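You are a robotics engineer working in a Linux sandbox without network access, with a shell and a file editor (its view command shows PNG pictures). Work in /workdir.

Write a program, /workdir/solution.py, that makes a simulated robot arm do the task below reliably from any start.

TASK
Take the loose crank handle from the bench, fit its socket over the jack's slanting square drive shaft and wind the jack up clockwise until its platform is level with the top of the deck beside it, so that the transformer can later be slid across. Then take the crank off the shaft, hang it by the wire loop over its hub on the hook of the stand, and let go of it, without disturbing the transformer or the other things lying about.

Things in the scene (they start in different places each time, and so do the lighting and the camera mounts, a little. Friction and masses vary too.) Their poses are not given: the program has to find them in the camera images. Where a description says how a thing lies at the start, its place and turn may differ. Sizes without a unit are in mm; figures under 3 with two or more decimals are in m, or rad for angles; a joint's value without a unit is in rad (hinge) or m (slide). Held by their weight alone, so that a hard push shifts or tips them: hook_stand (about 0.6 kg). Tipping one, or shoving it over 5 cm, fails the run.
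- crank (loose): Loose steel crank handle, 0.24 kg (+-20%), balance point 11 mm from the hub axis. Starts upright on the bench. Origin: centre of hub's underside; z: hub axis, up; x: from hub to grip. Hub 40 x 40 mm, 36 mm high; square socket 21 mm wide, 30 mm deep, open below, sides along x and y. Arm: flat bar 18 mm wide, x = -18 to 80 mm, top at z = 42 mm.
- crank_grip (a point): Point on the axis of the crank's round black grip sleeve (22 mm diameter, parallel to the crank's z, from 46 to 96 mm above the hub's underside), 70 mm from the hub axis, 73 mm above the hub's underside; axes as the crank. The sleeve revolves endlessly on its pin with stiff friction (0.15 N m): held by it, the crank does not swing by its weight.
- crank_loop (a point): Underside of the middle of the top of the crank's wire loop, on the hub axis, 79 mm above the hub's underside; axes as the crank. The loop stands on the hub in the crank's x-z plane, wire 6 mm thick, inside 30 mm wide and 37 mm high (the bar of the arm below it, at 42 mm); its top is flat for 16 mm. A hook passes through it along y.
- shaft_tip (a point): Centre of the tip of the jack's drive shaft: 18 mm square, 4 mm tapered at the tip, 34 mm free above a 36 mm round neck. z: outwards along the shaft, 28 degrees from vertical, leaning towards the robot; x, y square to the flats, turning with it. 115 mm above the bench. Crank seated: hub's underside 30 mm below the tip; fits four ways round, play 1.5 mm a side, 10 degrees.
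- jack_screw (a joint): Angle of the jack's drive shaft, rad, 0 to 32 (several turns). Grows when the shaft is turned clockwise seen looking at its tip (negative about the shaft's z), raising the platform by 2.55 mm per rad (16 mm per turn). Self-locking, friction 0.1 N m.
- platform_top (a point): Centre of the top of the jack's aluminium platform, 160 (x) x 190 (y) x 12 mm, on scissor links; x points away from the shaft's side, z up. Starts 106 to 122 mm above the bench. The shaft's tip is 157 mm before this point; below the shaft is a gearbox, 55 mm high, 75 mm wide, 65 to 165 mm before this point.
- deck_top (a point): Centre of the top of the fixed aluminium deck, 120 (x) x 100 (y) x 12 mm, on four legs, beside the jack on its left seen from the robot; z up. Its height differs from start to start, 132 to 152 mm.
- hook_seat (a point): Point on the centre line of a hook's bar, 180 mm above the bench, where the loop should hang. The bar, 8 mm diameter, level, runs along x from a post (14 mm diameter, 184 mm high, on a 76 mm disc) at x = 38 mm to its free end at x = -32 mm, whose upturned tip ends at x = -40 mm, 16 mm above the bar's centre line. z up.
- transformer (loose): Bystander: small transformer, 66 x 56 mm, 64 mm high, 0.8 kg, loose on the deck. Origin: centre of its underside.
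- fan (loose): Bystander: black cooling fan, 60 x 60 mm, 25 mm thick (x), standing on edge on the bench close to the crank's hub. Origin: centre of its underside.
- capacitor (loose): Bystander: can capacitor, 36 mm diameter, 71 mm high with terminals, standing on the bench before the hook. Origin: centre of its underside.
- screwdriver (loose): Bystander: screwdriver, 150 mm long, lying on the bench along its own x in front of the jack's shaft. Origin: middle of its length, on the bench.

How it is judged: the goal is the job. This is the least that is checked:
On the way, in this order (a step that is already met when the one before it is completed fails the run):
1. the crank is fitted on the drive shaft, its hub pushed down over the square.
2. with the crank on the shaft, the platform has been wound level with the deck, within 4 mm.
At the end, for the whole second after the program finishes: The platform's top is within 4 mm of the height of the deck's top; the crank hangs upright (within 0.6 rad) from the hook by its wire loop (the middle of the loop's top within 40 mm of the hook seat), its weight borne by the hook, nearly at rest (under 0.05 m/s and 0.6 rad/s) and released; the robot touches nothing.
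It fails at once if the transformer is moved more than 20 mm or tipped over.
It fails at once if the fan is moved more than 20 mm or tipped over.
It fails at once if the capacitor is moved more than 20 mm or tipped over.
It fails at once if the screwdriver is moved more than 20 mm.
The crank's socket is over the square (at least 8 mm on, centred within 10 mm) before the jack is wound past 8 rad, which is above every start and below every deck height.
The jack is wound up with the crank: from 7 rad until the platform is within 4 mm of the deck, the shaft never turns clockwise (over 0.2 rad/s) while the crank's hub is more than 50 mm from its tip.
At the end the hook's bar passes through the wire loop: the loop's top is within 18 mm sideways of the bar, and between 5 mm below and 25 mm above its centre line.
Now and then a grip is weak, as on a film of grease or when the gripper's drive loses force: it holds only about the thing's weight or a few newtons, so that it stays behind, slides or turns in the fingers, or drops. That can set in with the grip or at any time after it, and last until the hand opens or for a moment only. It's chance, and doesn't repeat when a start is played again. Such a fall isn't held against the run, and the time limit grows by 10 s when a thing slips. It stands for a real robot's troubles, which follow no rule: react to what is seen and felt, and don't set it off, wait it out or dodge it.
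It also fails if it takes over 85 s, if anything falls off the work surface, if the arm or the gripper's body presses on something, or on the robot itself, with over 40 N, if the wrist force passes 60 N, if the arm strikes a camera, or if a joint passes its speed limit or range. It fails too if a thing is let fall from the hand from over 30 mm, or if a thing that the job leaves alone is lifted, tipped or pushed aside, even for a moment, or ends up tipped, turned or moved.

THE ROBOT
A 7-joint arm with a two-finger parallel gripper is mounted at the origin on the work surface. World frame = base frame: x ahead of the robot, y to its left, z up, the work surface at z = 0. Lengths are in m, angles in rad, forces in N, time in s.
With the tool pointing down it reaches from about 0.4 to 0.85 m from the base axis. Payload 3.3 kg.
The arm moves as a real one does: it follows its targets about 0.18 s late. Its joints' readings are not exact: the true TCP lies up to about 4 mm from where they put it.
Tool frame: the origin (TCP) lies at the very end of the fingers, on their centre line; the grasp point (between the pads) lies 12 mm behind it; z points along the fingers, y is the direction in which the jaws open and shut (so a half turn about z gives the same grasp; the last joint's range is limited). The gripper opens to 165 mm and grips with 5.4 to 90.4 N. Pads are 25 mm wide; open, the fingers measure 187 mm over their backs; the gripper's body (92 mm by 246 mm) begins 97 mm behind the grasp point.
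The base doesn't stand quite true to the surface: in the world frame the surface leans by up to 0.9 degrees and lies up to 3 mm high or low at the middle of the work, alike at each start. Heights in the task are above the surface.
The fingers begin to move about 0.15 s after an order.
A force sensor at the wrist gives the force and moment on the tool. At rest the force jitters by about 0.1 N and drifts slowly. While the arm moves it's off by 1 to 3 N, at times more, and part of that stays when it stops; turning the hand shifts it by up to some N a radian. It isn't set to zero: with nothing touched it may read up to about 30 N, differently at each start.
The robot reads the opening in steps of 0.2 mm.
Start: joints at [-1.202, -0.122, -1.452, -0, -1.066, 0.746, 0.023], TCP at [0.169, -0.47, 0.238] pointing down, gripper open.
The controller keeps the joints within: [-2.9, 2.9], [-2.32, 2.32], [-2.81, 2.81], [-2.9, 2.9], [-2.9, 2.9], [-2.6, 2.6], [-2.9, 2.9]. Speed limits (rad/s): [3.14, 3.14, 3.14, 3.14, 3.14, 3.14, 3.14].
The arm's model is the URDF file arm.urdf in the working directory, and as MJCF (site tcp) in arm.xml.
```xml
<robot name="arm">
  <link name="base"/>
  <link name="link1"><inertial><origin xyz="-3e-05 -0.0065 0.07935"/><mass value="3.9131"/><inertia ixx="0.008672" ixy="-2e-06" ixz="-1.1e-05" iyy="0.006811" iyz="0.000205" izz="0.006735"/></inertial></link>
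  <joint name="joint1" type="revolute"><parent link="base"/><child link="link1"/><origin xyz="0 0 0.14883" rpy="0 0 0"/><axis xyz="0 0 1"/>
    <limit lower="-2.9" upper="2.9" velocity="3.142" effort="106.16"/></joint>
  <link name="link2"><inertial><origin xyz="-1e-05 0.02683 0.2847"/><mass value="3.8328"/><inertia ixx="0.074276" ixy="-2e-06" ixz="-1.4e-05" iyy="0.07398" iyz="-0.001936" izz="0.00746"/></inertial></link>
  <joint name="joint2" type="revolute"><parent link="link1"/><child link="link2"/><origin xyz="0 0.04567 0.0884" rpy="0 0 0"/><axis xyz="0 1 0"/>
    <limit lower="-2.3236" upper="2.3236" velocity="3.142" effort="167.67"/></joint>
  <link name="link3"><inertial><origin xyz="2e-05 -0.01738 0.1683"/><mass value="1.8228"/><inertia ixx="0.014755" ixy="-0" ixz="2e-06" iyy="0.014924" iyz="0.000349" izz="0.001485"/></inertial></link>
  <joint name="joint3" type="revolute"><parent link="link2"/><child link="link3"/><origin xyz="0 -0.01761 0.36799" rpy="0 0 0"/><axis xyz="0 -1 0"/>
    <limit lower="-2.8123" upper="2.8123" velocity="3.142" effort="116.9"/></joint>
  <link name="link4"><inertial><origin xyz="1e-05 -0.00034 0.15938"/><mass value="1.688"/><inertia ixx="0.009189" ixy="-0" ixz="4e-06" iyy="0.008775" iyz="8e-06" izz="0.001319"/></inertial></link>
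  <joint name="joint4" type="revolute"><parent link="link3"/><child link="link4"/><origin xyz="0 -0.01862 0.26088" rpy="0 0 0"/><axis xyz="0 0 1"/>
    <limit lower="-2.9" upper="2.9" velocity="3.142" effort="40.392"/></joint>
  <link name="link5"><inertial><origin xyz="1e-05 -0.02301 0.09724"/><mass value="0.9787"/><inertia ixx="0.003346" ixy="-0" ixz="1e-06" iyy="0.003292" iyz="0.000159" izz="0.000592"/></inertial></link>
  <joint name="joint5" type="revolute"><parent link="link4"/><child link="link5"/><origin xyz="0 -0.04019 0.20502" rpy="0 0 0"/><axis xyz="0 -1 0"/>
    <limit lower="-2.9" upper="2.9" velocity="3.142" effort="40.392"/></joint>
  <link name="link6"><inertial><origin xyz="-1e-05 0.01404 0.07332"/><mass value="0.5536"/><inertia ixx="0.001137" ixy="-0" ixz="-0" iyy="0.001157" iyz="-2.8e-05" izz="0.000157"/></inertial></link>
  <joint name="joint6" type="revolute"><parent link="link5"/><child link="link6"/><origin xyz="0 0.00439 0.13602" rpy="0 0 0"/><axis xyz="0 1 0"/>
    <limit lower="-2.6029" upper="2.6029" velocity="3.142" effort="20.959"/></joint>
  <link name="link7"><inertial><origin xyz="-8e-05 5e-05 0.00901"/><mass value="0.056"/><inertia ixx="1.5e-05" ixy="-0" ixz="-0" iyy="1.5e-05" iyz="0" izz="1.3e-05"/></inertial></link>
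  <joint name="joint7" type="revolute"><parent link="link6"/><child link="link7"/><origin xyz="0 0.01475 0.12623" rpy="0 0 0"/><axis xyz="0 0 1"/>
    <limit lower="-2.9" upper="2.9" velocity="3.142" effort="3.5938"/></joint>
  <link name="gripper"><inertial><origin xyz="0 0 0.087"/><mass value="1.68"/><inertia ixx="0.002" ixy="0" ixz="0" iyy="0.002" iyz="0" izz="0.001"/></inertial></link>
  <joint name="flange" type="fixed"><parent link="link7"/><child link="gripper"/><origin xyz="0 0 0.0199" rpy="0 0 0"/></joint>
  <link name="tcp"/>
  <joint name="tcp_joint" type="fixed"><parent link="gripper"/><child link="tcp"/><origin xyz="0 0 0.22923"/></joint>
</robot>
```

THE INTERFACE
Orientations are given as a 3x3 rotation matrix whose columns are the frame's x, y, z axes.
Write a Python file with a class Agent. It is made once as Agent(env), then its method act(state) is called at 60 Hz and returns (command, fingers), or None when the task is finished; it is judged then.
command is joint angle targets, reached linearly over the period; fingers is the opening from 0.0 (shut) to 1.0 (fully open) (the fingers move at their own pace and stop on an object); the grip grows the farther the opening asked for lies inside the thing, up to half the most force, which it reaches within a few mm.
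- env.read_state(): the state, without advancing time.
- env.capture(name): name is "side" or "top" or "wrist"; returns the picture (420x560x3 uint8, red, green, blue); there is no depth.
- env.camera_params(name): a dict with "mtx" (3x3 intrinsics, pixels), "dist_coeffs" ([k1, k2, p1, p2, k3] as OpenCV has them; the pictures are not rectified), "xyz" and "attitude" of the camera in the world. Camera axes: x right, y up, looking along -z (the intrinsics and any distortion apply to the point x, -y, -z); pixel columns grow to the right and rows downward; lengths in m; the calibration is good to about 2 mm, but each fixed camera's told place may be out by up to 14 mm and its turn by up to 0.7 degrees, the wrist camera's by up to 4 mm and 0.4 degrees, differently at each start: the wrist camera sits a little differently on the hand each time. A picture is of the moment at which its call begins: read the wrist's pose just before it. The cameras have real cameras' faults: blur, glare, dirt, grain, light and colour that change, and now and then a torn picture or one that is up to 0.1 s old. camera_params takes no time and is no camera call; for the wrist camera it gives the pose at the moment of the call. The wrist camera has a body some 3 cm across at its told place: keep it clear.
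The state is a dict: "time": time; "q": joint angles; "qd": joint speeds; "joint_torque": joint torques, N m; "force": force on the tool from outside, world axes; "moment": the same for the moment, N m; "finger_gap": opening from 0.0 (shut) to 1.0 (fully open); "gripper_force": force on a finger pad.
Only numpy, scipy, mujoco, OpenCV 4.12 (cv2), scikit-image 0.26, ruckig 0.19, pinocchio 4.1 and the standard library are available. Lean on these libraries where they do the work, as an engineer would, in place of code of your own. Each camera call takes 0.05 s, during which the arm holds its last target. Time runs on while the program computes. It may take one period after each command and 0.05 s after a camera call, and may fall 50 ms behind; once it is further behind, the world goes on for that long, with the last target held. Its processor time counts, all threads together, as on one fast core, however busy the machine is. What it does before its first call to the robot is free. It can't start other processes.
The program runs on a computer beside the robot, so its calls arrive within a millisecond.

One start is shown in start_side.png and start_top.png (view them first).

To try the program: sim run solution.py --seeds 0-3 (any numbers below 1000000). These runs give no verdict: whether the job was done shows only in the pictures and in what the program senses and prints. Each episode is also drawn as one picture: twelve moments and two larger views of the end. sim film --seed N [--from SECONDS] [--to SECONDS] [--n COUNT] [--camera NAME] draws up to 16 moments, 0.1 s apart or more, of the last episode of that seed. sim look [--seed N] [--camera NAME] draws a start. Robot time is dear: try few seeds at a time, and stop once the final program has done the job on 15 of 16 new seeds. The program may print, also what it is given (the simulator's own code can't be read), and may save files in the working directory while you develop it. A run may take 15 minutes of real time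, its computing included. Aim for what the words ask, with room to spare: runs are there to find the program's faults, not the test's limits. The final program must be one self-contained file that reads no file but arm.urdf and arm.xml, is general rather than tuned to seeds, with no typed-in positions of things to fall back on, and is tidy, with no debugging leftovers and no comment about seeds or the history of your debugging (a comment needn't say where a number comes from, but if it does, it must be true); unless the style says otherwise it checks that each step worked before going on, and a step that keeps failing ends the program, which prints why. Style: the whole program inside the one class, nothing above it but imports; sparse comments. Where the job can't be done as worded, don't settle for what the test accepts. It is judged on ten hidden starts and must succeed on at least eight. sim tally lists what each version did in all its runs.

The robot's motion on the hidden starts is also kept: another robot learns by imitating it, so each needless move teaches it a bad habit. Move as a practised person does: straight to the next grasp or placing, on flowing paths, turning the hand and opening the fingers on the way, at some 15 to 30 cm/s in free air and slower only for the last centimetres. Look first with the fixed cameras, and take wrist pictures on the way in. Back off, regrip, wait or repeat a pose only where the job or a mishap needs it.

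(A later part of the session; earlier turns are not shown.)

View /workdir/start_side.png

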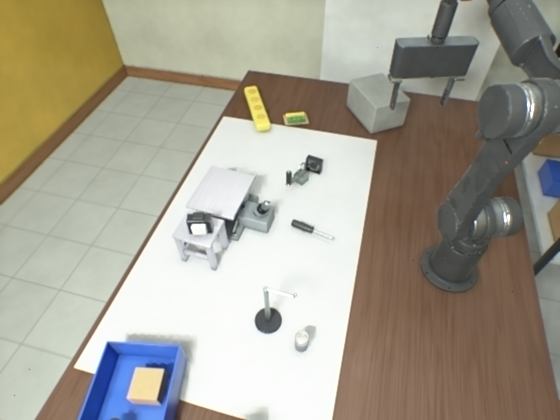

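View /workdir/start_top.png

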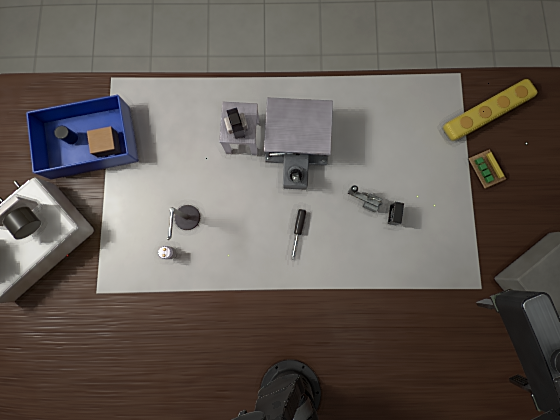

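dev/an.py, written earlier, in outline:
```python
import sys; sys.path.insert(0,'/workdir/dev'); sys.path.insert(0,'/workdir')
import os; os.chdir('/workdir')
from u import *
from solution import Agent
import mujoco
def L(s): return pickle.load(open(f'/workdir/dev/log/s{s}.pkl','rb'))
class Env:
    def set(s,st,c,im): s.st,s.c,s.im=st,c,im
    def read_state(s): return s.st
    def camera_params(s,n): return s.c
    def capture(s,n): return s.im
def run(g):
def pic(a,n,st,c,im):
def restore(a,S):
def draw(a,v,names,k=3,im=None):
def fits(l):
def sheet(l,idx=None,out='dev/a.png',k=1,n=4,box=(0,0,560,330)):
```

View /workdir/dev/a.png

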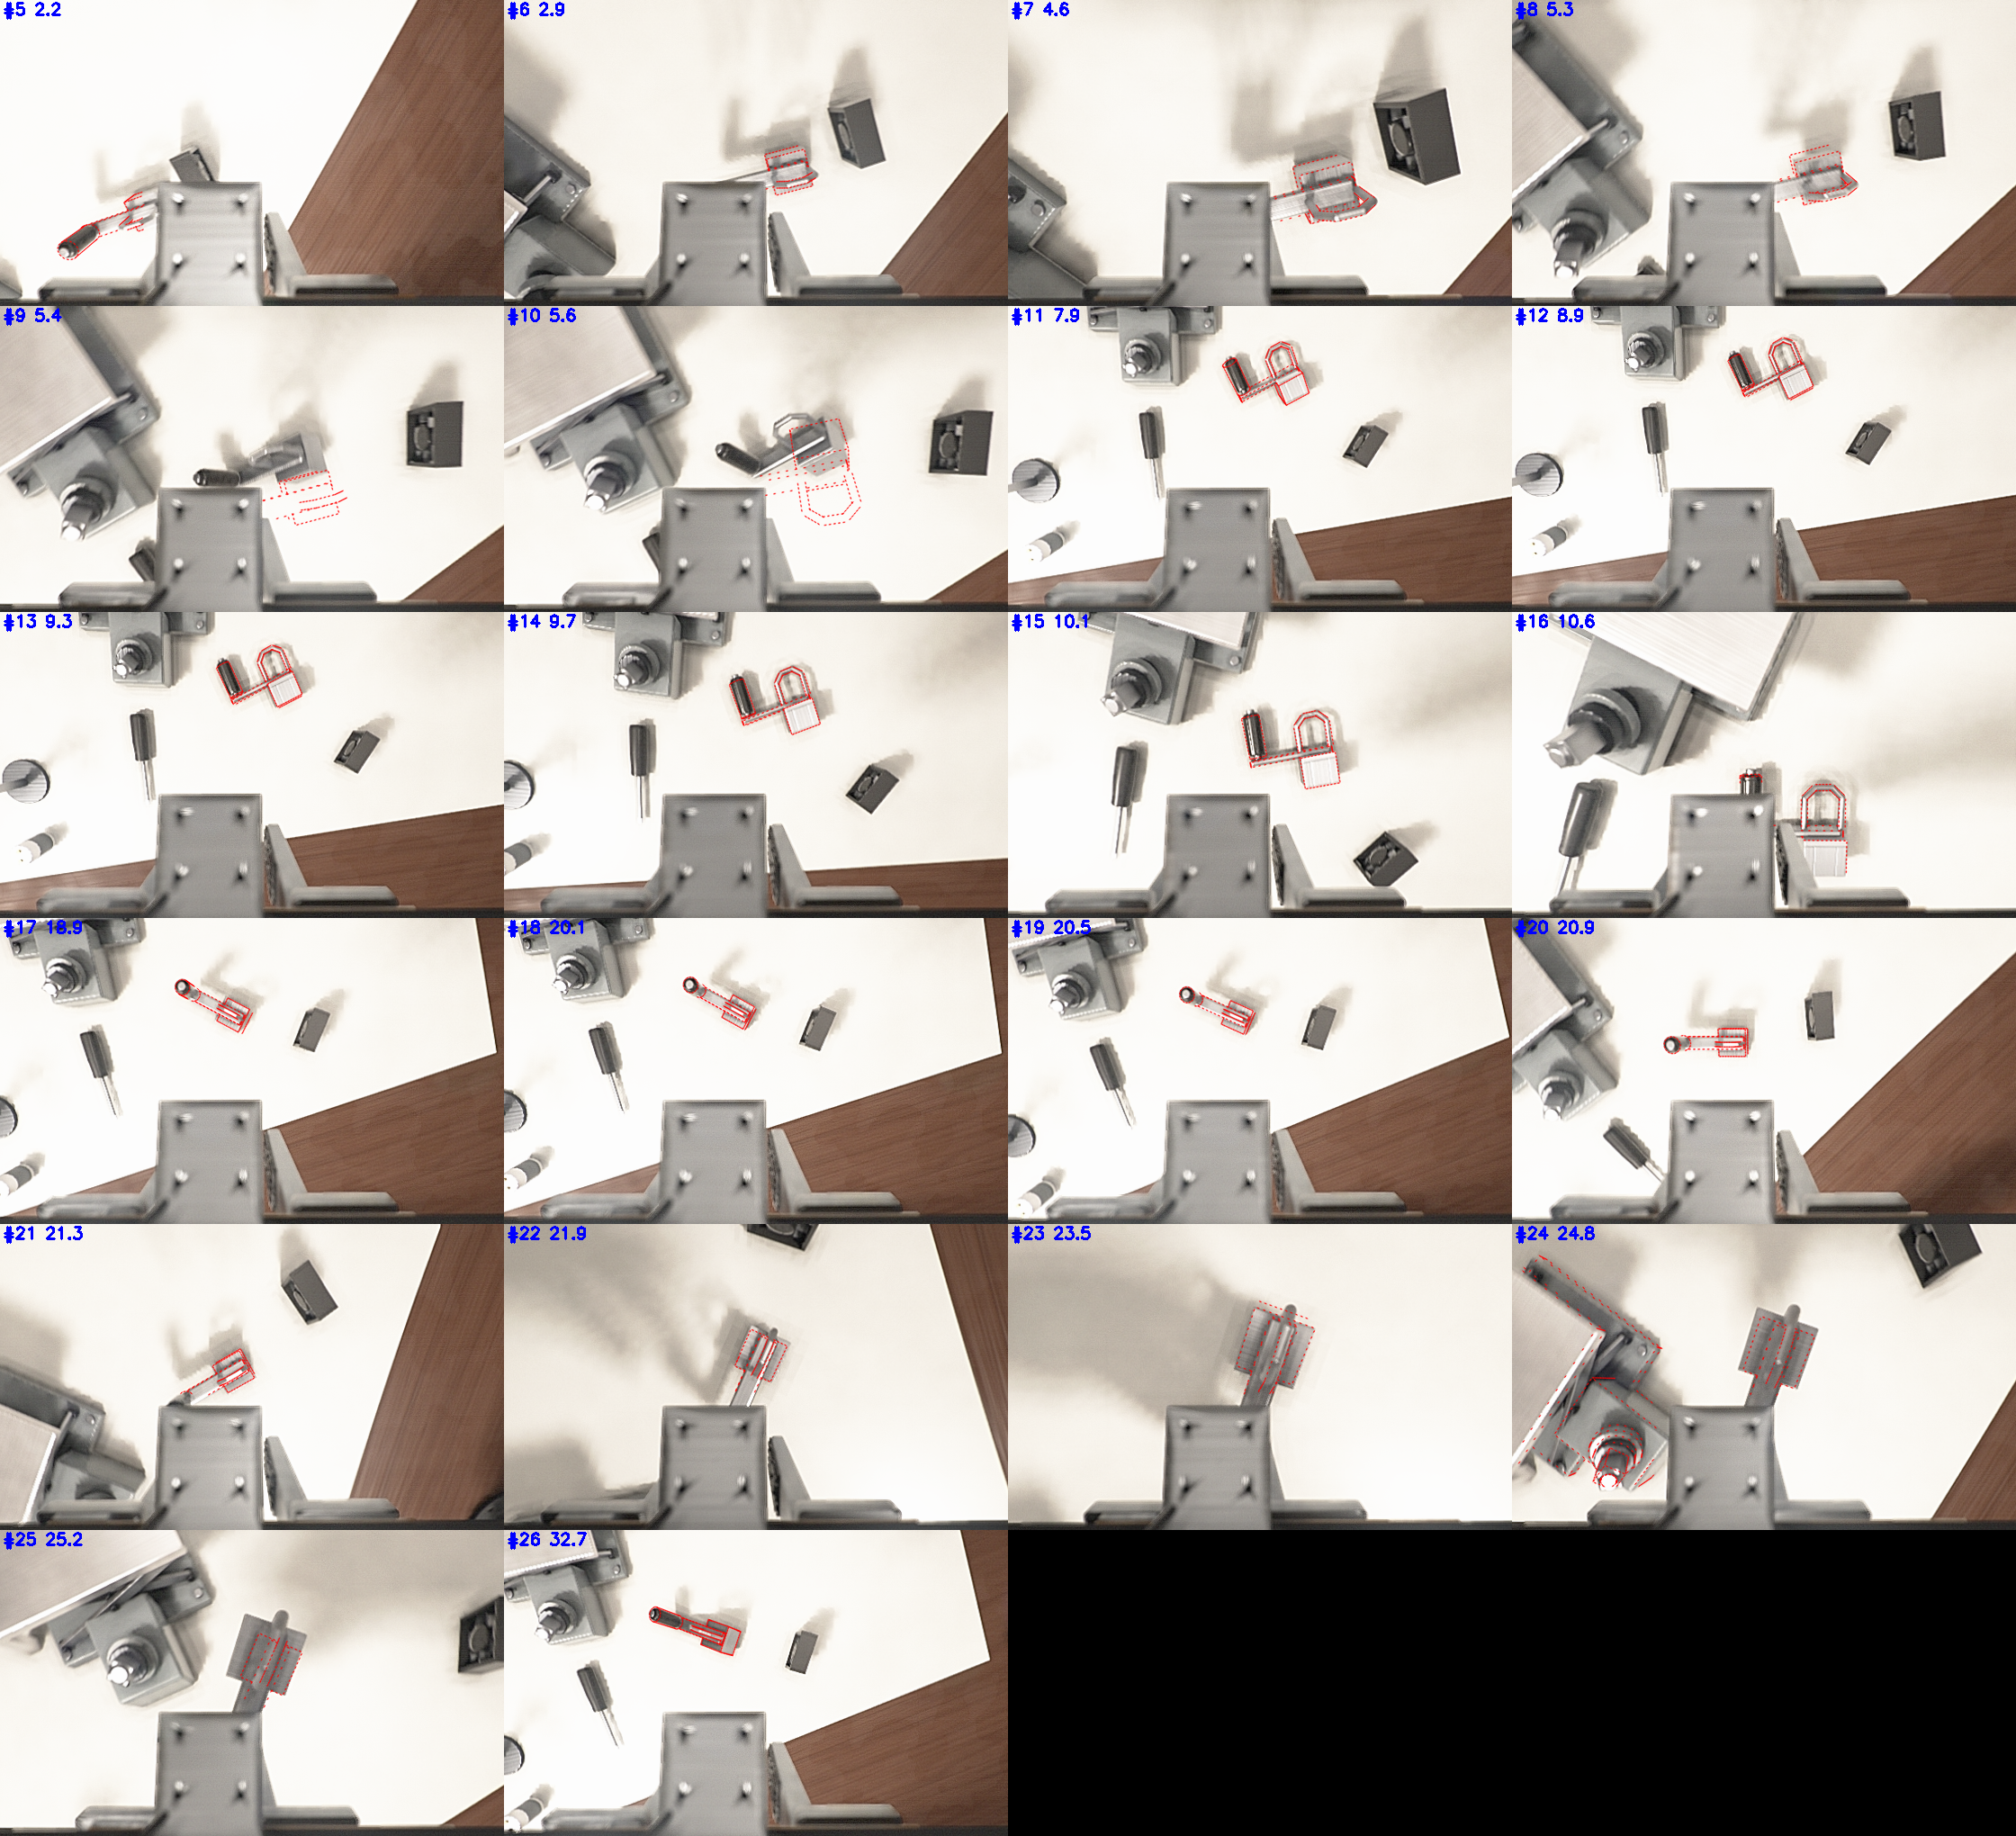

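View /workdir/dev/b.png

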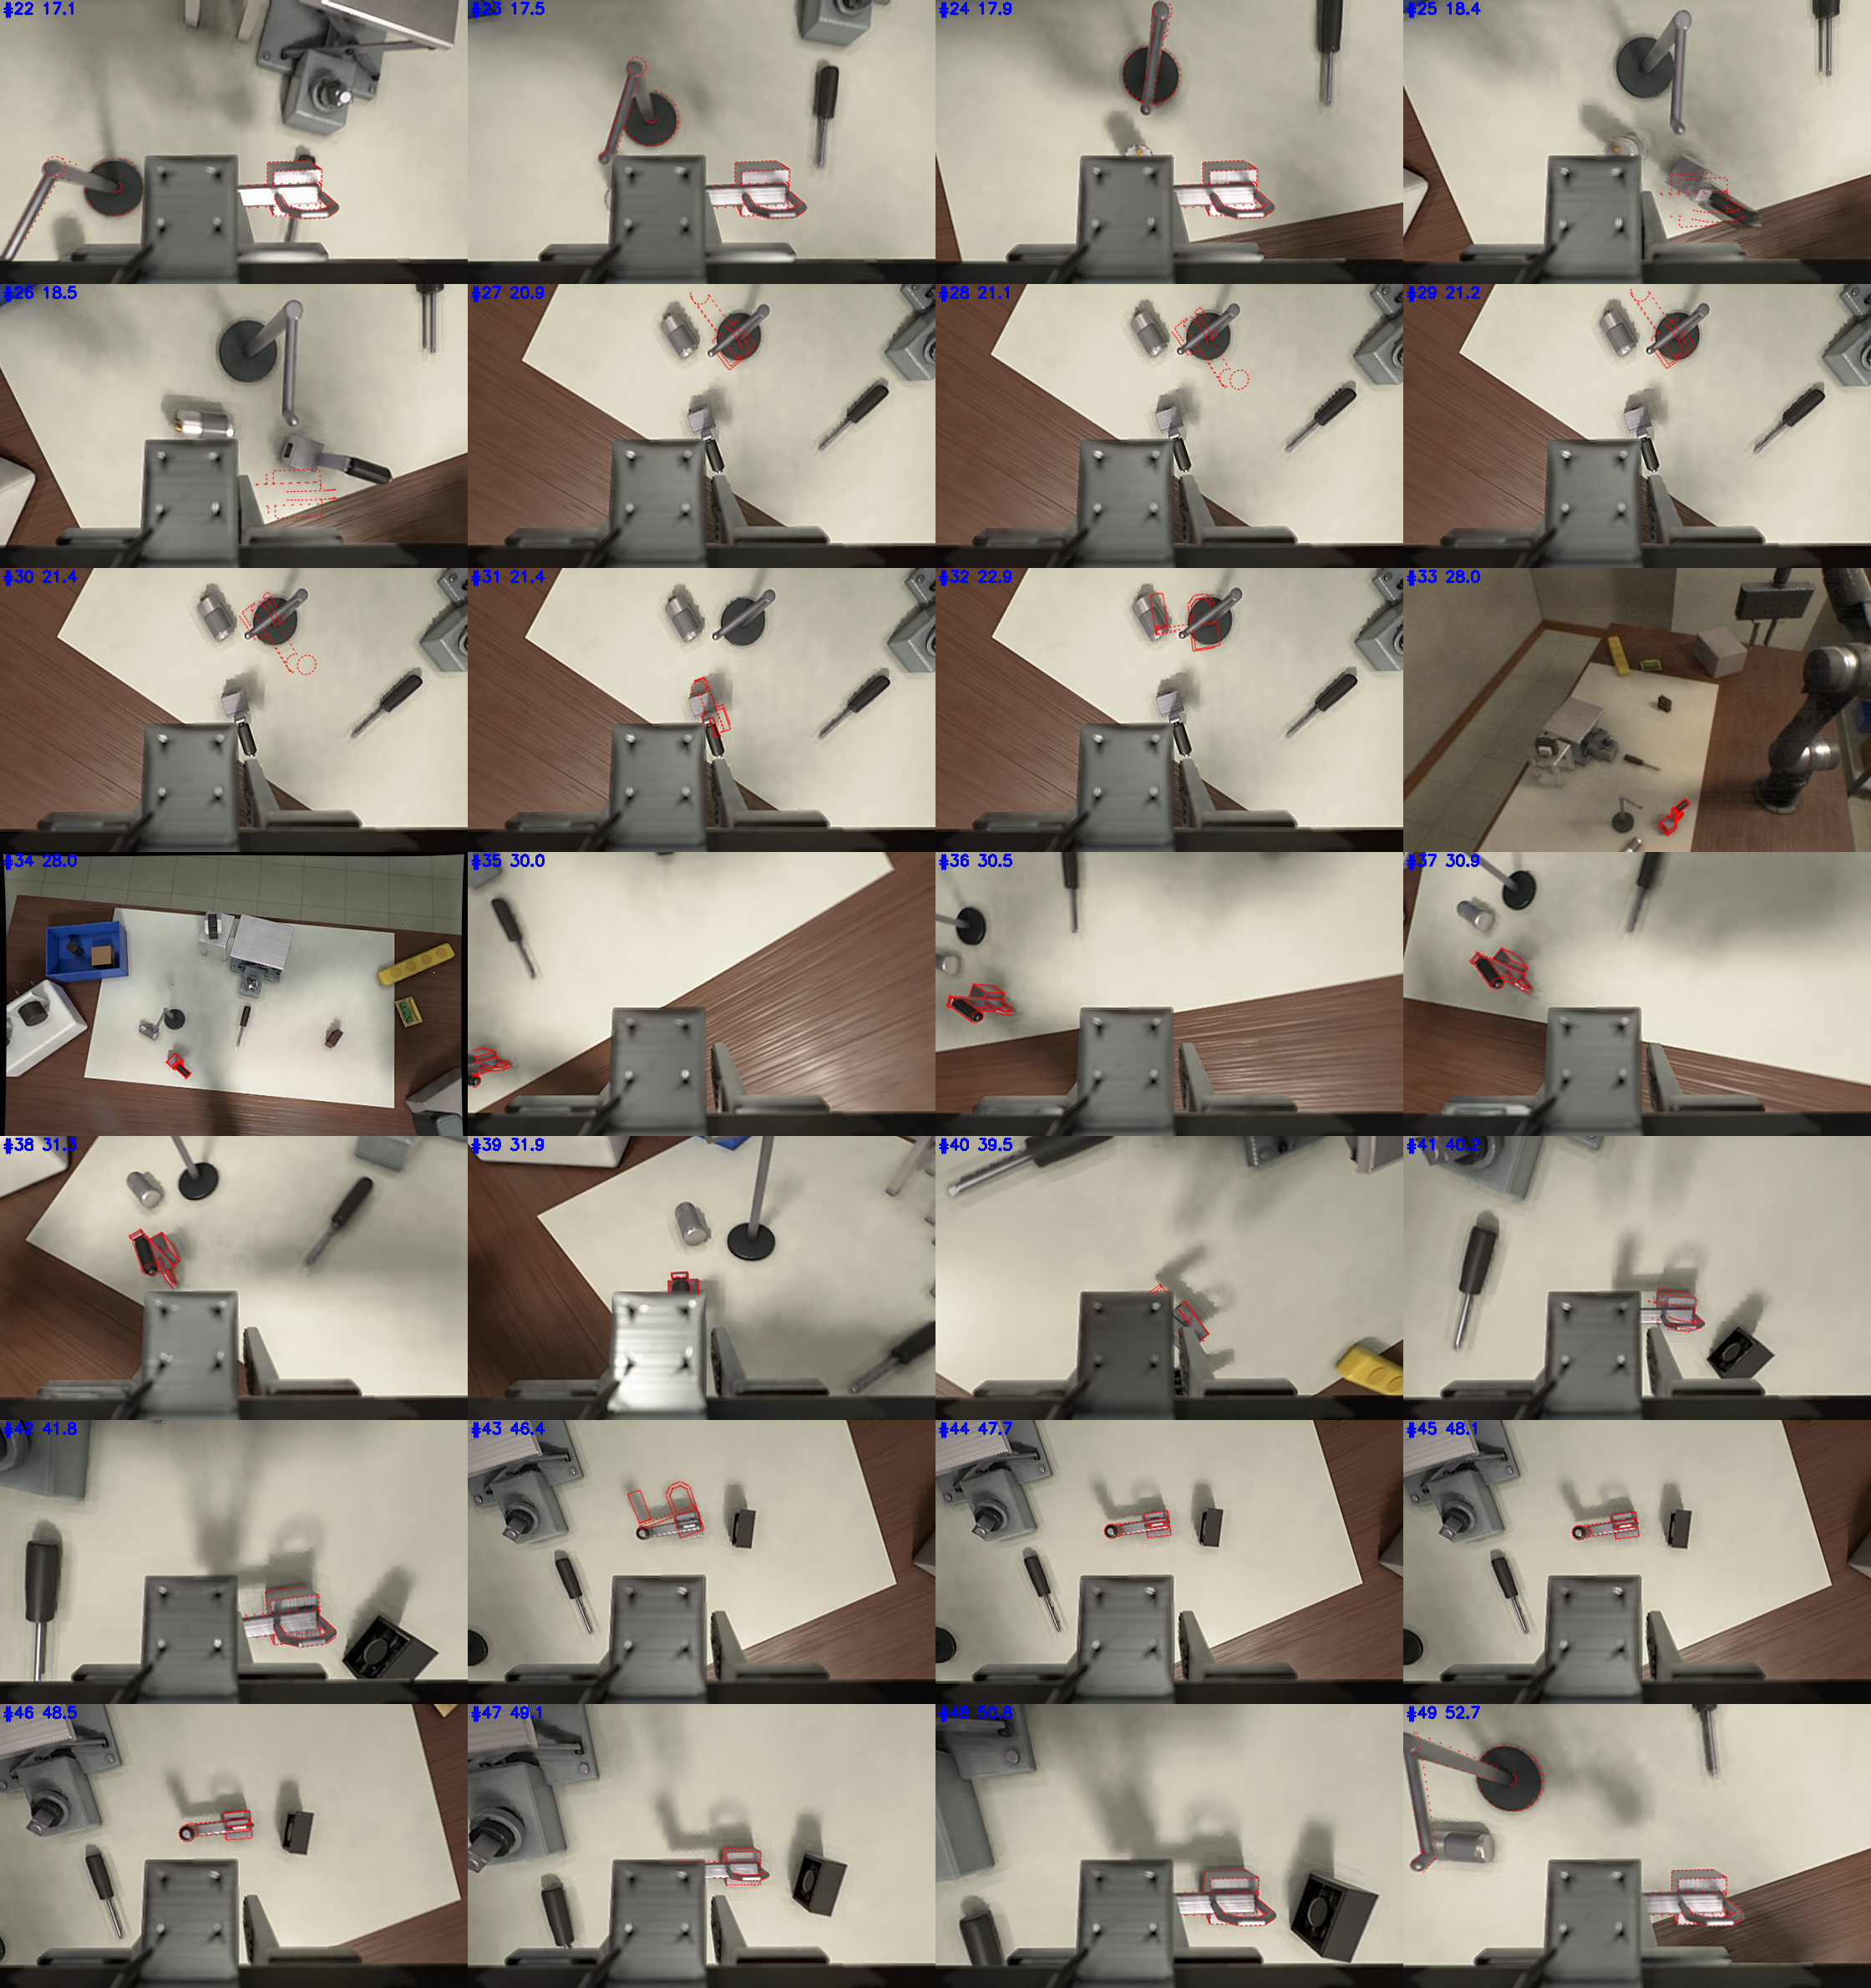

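```bash
cd /workdir/dev && OPENBLAS_NUM_THREADS=1 python - <<'E'
from an import *
l=L(0); a=Agent(Env()); T=[]
for i in (23,24,25):
    v=pic(a,*l['pics'][i]); F=[f for f in l['fits'] if f['pic']==i and f['names']==['held']]
    restore(a,F[0]['after']); im=draw(a,v,['held'],5); T.append(im[400:1150,1150:1900])
for i in (23,24,25):
    v=pic(a,*l['pics'][i]); F=[f for f in l['fits'] if f['pic']==i and f['names']==['held']]
    restore(a,F[0]['after']); a.cov=F[0]['before'][1].copy(); p,R=a.pose('held','hand')
    for k in range(3):
        a.place('held',p,R,[4,.5,5,4,4,4]); s=run(a.fit(v,['held'])); p,R=a.pose('held','hand'); print(i,s,(p*1e3).round(1),np.degrees(R[:2,2]).round(1))
    im=draw(a,v,['held'],5); T.append(im[400:1150,1150:1900])
cv2.imwrite('dev/a.png',grid(T,3))
ticks(l,22.3,24,6)
import glob
S=[]
for f in glob.glob('dev/log*/s*.pkl'):
    l=pickle.load(open(f,'rb')); s=[round(x['share'],2) for x in l['fits'] if x['names']==['held']]; print(f,s)
E
```

View /workdir/dev/a.png

```text
23 0.6565656565656566 [ -2.4  -0.9 -24.2] [6.8 0.6]
23 0.5714285714285714 [  0.6  -0.  -33.4] [7.7 1.5]
23 0.5728155339805825 [ -0.5  -0.  -38.6] [6.4 1.8]
24 0.6078431372549019 [ -1.1   0.1 -39. ] [5.5 2.3]
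24 0.72 [ -1.9   0.3 -42.1] [4.6 2.1]
24 0.71 [ -2.1   0.4 -42.6] [4.4 2.1]
25 0.5925925925925926 [  1.7   0.6 -34.9] [12.   2.3]
25 0.77 [ -1.3  -0.4 -43.2] [5.5 0.3]
25 0.7722772277227723 [ -1.7  -0.4 -44.4] [5.  0.3]
22.30 up/grasp [529.7 -88.3  69.1] F [-0.9 -0.1 -0.1] M [ 0.36 -0.39 -0.09] gap 46.1 grip 0
22.40 up/grasp [529.1 -89.7  56. ] F [-1.3  0.2 -0.6] M [ 0.36 -0.37 -0.09] gap 46.1 grip 0
22.50 up/grasp [528.4 -91.1  43.4] F [-1.7 -0.8 -0.3] M [ 0.35 -0.38 -0.08] gap 46.1 grip 0
22.60 up/grasp [527.7 -92.2  32.8] F [-2.  -0.6 -0.4] M [ 0.36 -0.38 -0.08] gap 46.1 grip 0
22.70 up/grasp [527.3 -93.   25.2] F [-1.4 -0.8 -0.5] M [ 0.34 -0.38 -0.08] gap 46.1 grip 0
22.80 up/grasp [527.1 -93.4  20.9] F [-1.2 -0.7 -1. ] M [ 0.36 -0.4  -0.09] gap 46.1 grip 0
22.90 up/grasp [527.2 -93.7  19.1] F [0.  0.1 2.8] M [ 0.35 -0.38 -0.09] gap 46.1 grip 0
23.00 up/grasp [527.3 -93.8  18.6] F [-0.3 -0.3  2.9] M [ 0.35 -0.37 -0.08] gap 43.0 grip 0
23.10 up/grasp [527.3 -93.8  18.4] F [ 0.  -0.5  3.1] M [ 0.57 -0.17 -0.26] gap 21.7 grip 23
23.20 seat [527.3 -93.8  18.1] F [-0.5 -0.1  2.1] M [ 0.41 -0.42 -0.1 ] gap 20.5 grip 45
23.30 seat [527.3 -93.8  18.1] F [-0.2 -0.2  2.2] M [ 0.38 -0.43 -0.1 ] gap 20.5 grip 45
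23.40 seat [527.  -93.8  18.2] F [ 0.7 -0.1  1.3] M [ 0.49 -0.67 -0.09] gap 20.5 grip 45
23.50 seat [524.4 -93.7  22.9] F [-0.9  0.4 -1.1] M [ 0.49 -0.44 -0.12] gap 20.5 grip 45
23.65 seat [526.5 -94.2  42.6] F [-0.1 -0.2  0.8] M [ 0.47 -0.51 -0.07] gap 20.5 grip 45
23.75 seat [526.9 -94.4  56.1] F [-0.7 -0.   0.7] M [ 0.52 -0.5  -0.11] gap 20.5 grip 45
23.85 seat [527.  -94.5  72. ] F [0.9 0.2 1.3] M [ 0.47 -0.49 -0.1 ] gap 20.5 grip 45
23.95 seat [527.2 -94.   86.9] F [ 1.5 -1.1  1.2] M [ 0.46 -0.53 -0.08] gap 20.5 grip 45
dev/log/s5.pkl [0.72, 0.7, 0.14, 0.76, 0.75, 0.77, 0.75, 0.79, 0.73, 0.77, 0.72, 0.69, 0.8]
dev/log/s6.pkl [0.72, 0.65, 0.73, 0.58, 0.57, 0.71, 0.75, 0.2, 0.72, 0.71, 0.73, 0.71]
dev/log/s7.pkl [0.73, 0.64, 0.66, 0.65, 0.61, 0.25, 0.5, 0.68, 0.66, 0.63, 0.74, 0.72, 0.65, 0.62, 0.62, 0.69, 0.67, 0.65]
dev/log/s12.pkl [0.69, 0.57, 0.55, 0.64, 0.68, 0.56, 0.6, 0.66, 0.66]
dev/log/s10.pkl [0.78, 0.7, 0.7, 0.7, 0.74, 0.78, 0.82, 0.68, 0.67]
dev/log/s9.pkl [0.54, 0.7, 0.7, 0.75, 0.67, 0.8, 0.72, 0.75, 0.61, 0.64, 0.68]
dev/log/s8.pkl [0.78, 0.8, 0.84, 0.85, 0.82, 0.79, 0.8, 0.78, 0.77, 0.76, 0.73]
dev/log/s3.pkl [0.76, 0.71, 0.8, 0.67, 0.66, 0.6, 0.21, 0.45, 0.18, 0.4, 0.22, 0.5, 0.69, 0.7, 0.66, 0.62, 0.73, 0.62]
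dev/log/s1.pkl [0.78, 0.29, 0.64]
dev/log/s11.pkl [0.68, 0.7, 0.84, 0.73, 0.69, 0.75, 0.78, 0.77, 0.72, 0.69]
dev/log/s0.pkl [0.62, 0.02, 0.38, 0.02, 0.22, 0.03, 0.2, 0.48, 0.54, 0.38, 0.44, 0.38, 0.51]
dev/log/s4.pkl [0.78, 0.73, 0.79, 0.87, 0.83, 0.75, 0.78, 0.8, 0.8, 0.77, 0.12, 0.28, 0.1, 0.27, 0.42, 0.75, 0.69, 0.69, 0.67, 0.71, 0.66]
dev/log/s2.pkl [0.77, 0.63, 0.64, 0.65, 0.78, 0.77, 0.66, 0.6, 0.61, 0.68, 0.64]
dev/log2/s6.pkl [0.72, 0.65, 0.7, 0.57, 0.67, 0.69, 0.68, 0.73, 0.59]
dev/log2/s7.pkl [0.7, 0.66, 0.65, 0.78, 0.64, 0.57, 0.65, 0.65, 0.6]
dev/log2/s12.pkl [0.69, 0.57, 0.55, 0.64, 0.68, 0.56, 0.6, 0.66, 0.66]
dev/log2/s10.pkl [0.78, 0.7, 0.7, 0.7, 0.74, 0.78, 0.82, 0.68, 0.67]
dev/log2/s9.pkl [0.54, 0.7, 0.7, 0.75, 0.67, 0.8, 0.72, 0.75, 0.61, 0.64, 0.68]
dev/log2/s8.pkl [0.78, 0.8, 0.84, 0.85, 0.82, 0.79, 0.8, 0.78, 0.77, 0.76, 0.73]
dev/log2/s3.pkl [0.78, 0.69, 0.79, 0.63, 0.62, 0.69, 0.77, 0.72, 0.72, 0.68]
dev/log2/s1.pkl [0.82, 0.71, 0.7, 0.84, 0.76, 0.77, 0.78, 0.86, 0.66]
dev/log2/s11.pkl [0.68, 0.7, 0.84, 0.73, 0.69, 0.75, 0.78, 0.77, 0.72, 0.69]
dev/log2/s2.pkl [0.78, 0.63, 0.66, 0.73, 0.63, 0.75, 0.74, 0.69, 0.6, 0.69, 0.66]
dev/log3/s5.pkl [0.72, 0.7, 0.14, 0.76, 0.75, 0.77, 0.75, 0.79, 0.73, 0.77, 0.72, 0.69, 0.8]
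dev/log3/s6.pkl [0.72, 0.65, 0.73, 0.58, 0.57, 0.71, 0.75, 0.2, 0.72, 0.71, 0.73, 0.71]
dev/log3/s7.pkl [0.73, 0.64, 0.66, 0.65, 0.61, 0.25, 0.5, 0.68, 0.66, 0.63, 0.74, 0.72, 0.65, 0.62, 0.62, 0.69, 0.67, 0.65]
dev/log3/s3.pkl [0.76, 0.71, 0.8, 0.67, 0.66, 0.6, 0.21, 0.45, 0.18, 0.4, 0.22, 0.5, 0.69, 0.7, 0.66, 0.62, 0.73, 0.62]
dev/log3/s1.pkl [0.8, 0.27, 0.6, 0.23, 0.5]
dev/log3/s0.pkl [0.64, 0.07, 0.16, 0.04, 0.07, 0.02, 0.1, 0.63, 0.64, 0.71, 0.71, 0.67, 0.66, 0.76, 0.73, 0.64, 0.65, 0.68]
dev/log3/s4.pkl [0.81, 0.74, 0.79, 0.84, 0.83, 0.75, 0.76, 0.78, 0.78, 0.09, 0.29, 0.08, 0.4, 0.58, 0.18, 0.76, 0.12]
dev/log3/s2.pkl [0.77, 0.63, 0.64, 0.65, 0.78, 0.77, 0.66, 0.6, 0.61, 0.68, 0.64]
dev/log1/s5.pkl [0.7, 0.74, 0.81, 0.72, 0.65, 0.86, 0.79, 0.65]
dev/log1/s6.pkl [0.66, 0.59, 0.66, 0.67]
dev/log1/s3.pkl [0.76, 0.69, 0.68, 0.62, 0.58, 0.55, 0.73]
dev/log1/s1.pkl [0.75, 0.69, 0.64]
dev/log1/s0.pkl [0.68, 0.62, 0.75, 0.69, 0.63, 0.78, 0.82, 0.76, 0.78, 0.63]
dev/log1/s4.pkl [0.75, 0.72, 0.69, 0.79, 0.76, 0.83, 0.72, 0.78, 0.63, 0.62]
dev/log1/s2.pkl [0.78, 0.65, 0.75, 0.81]
```

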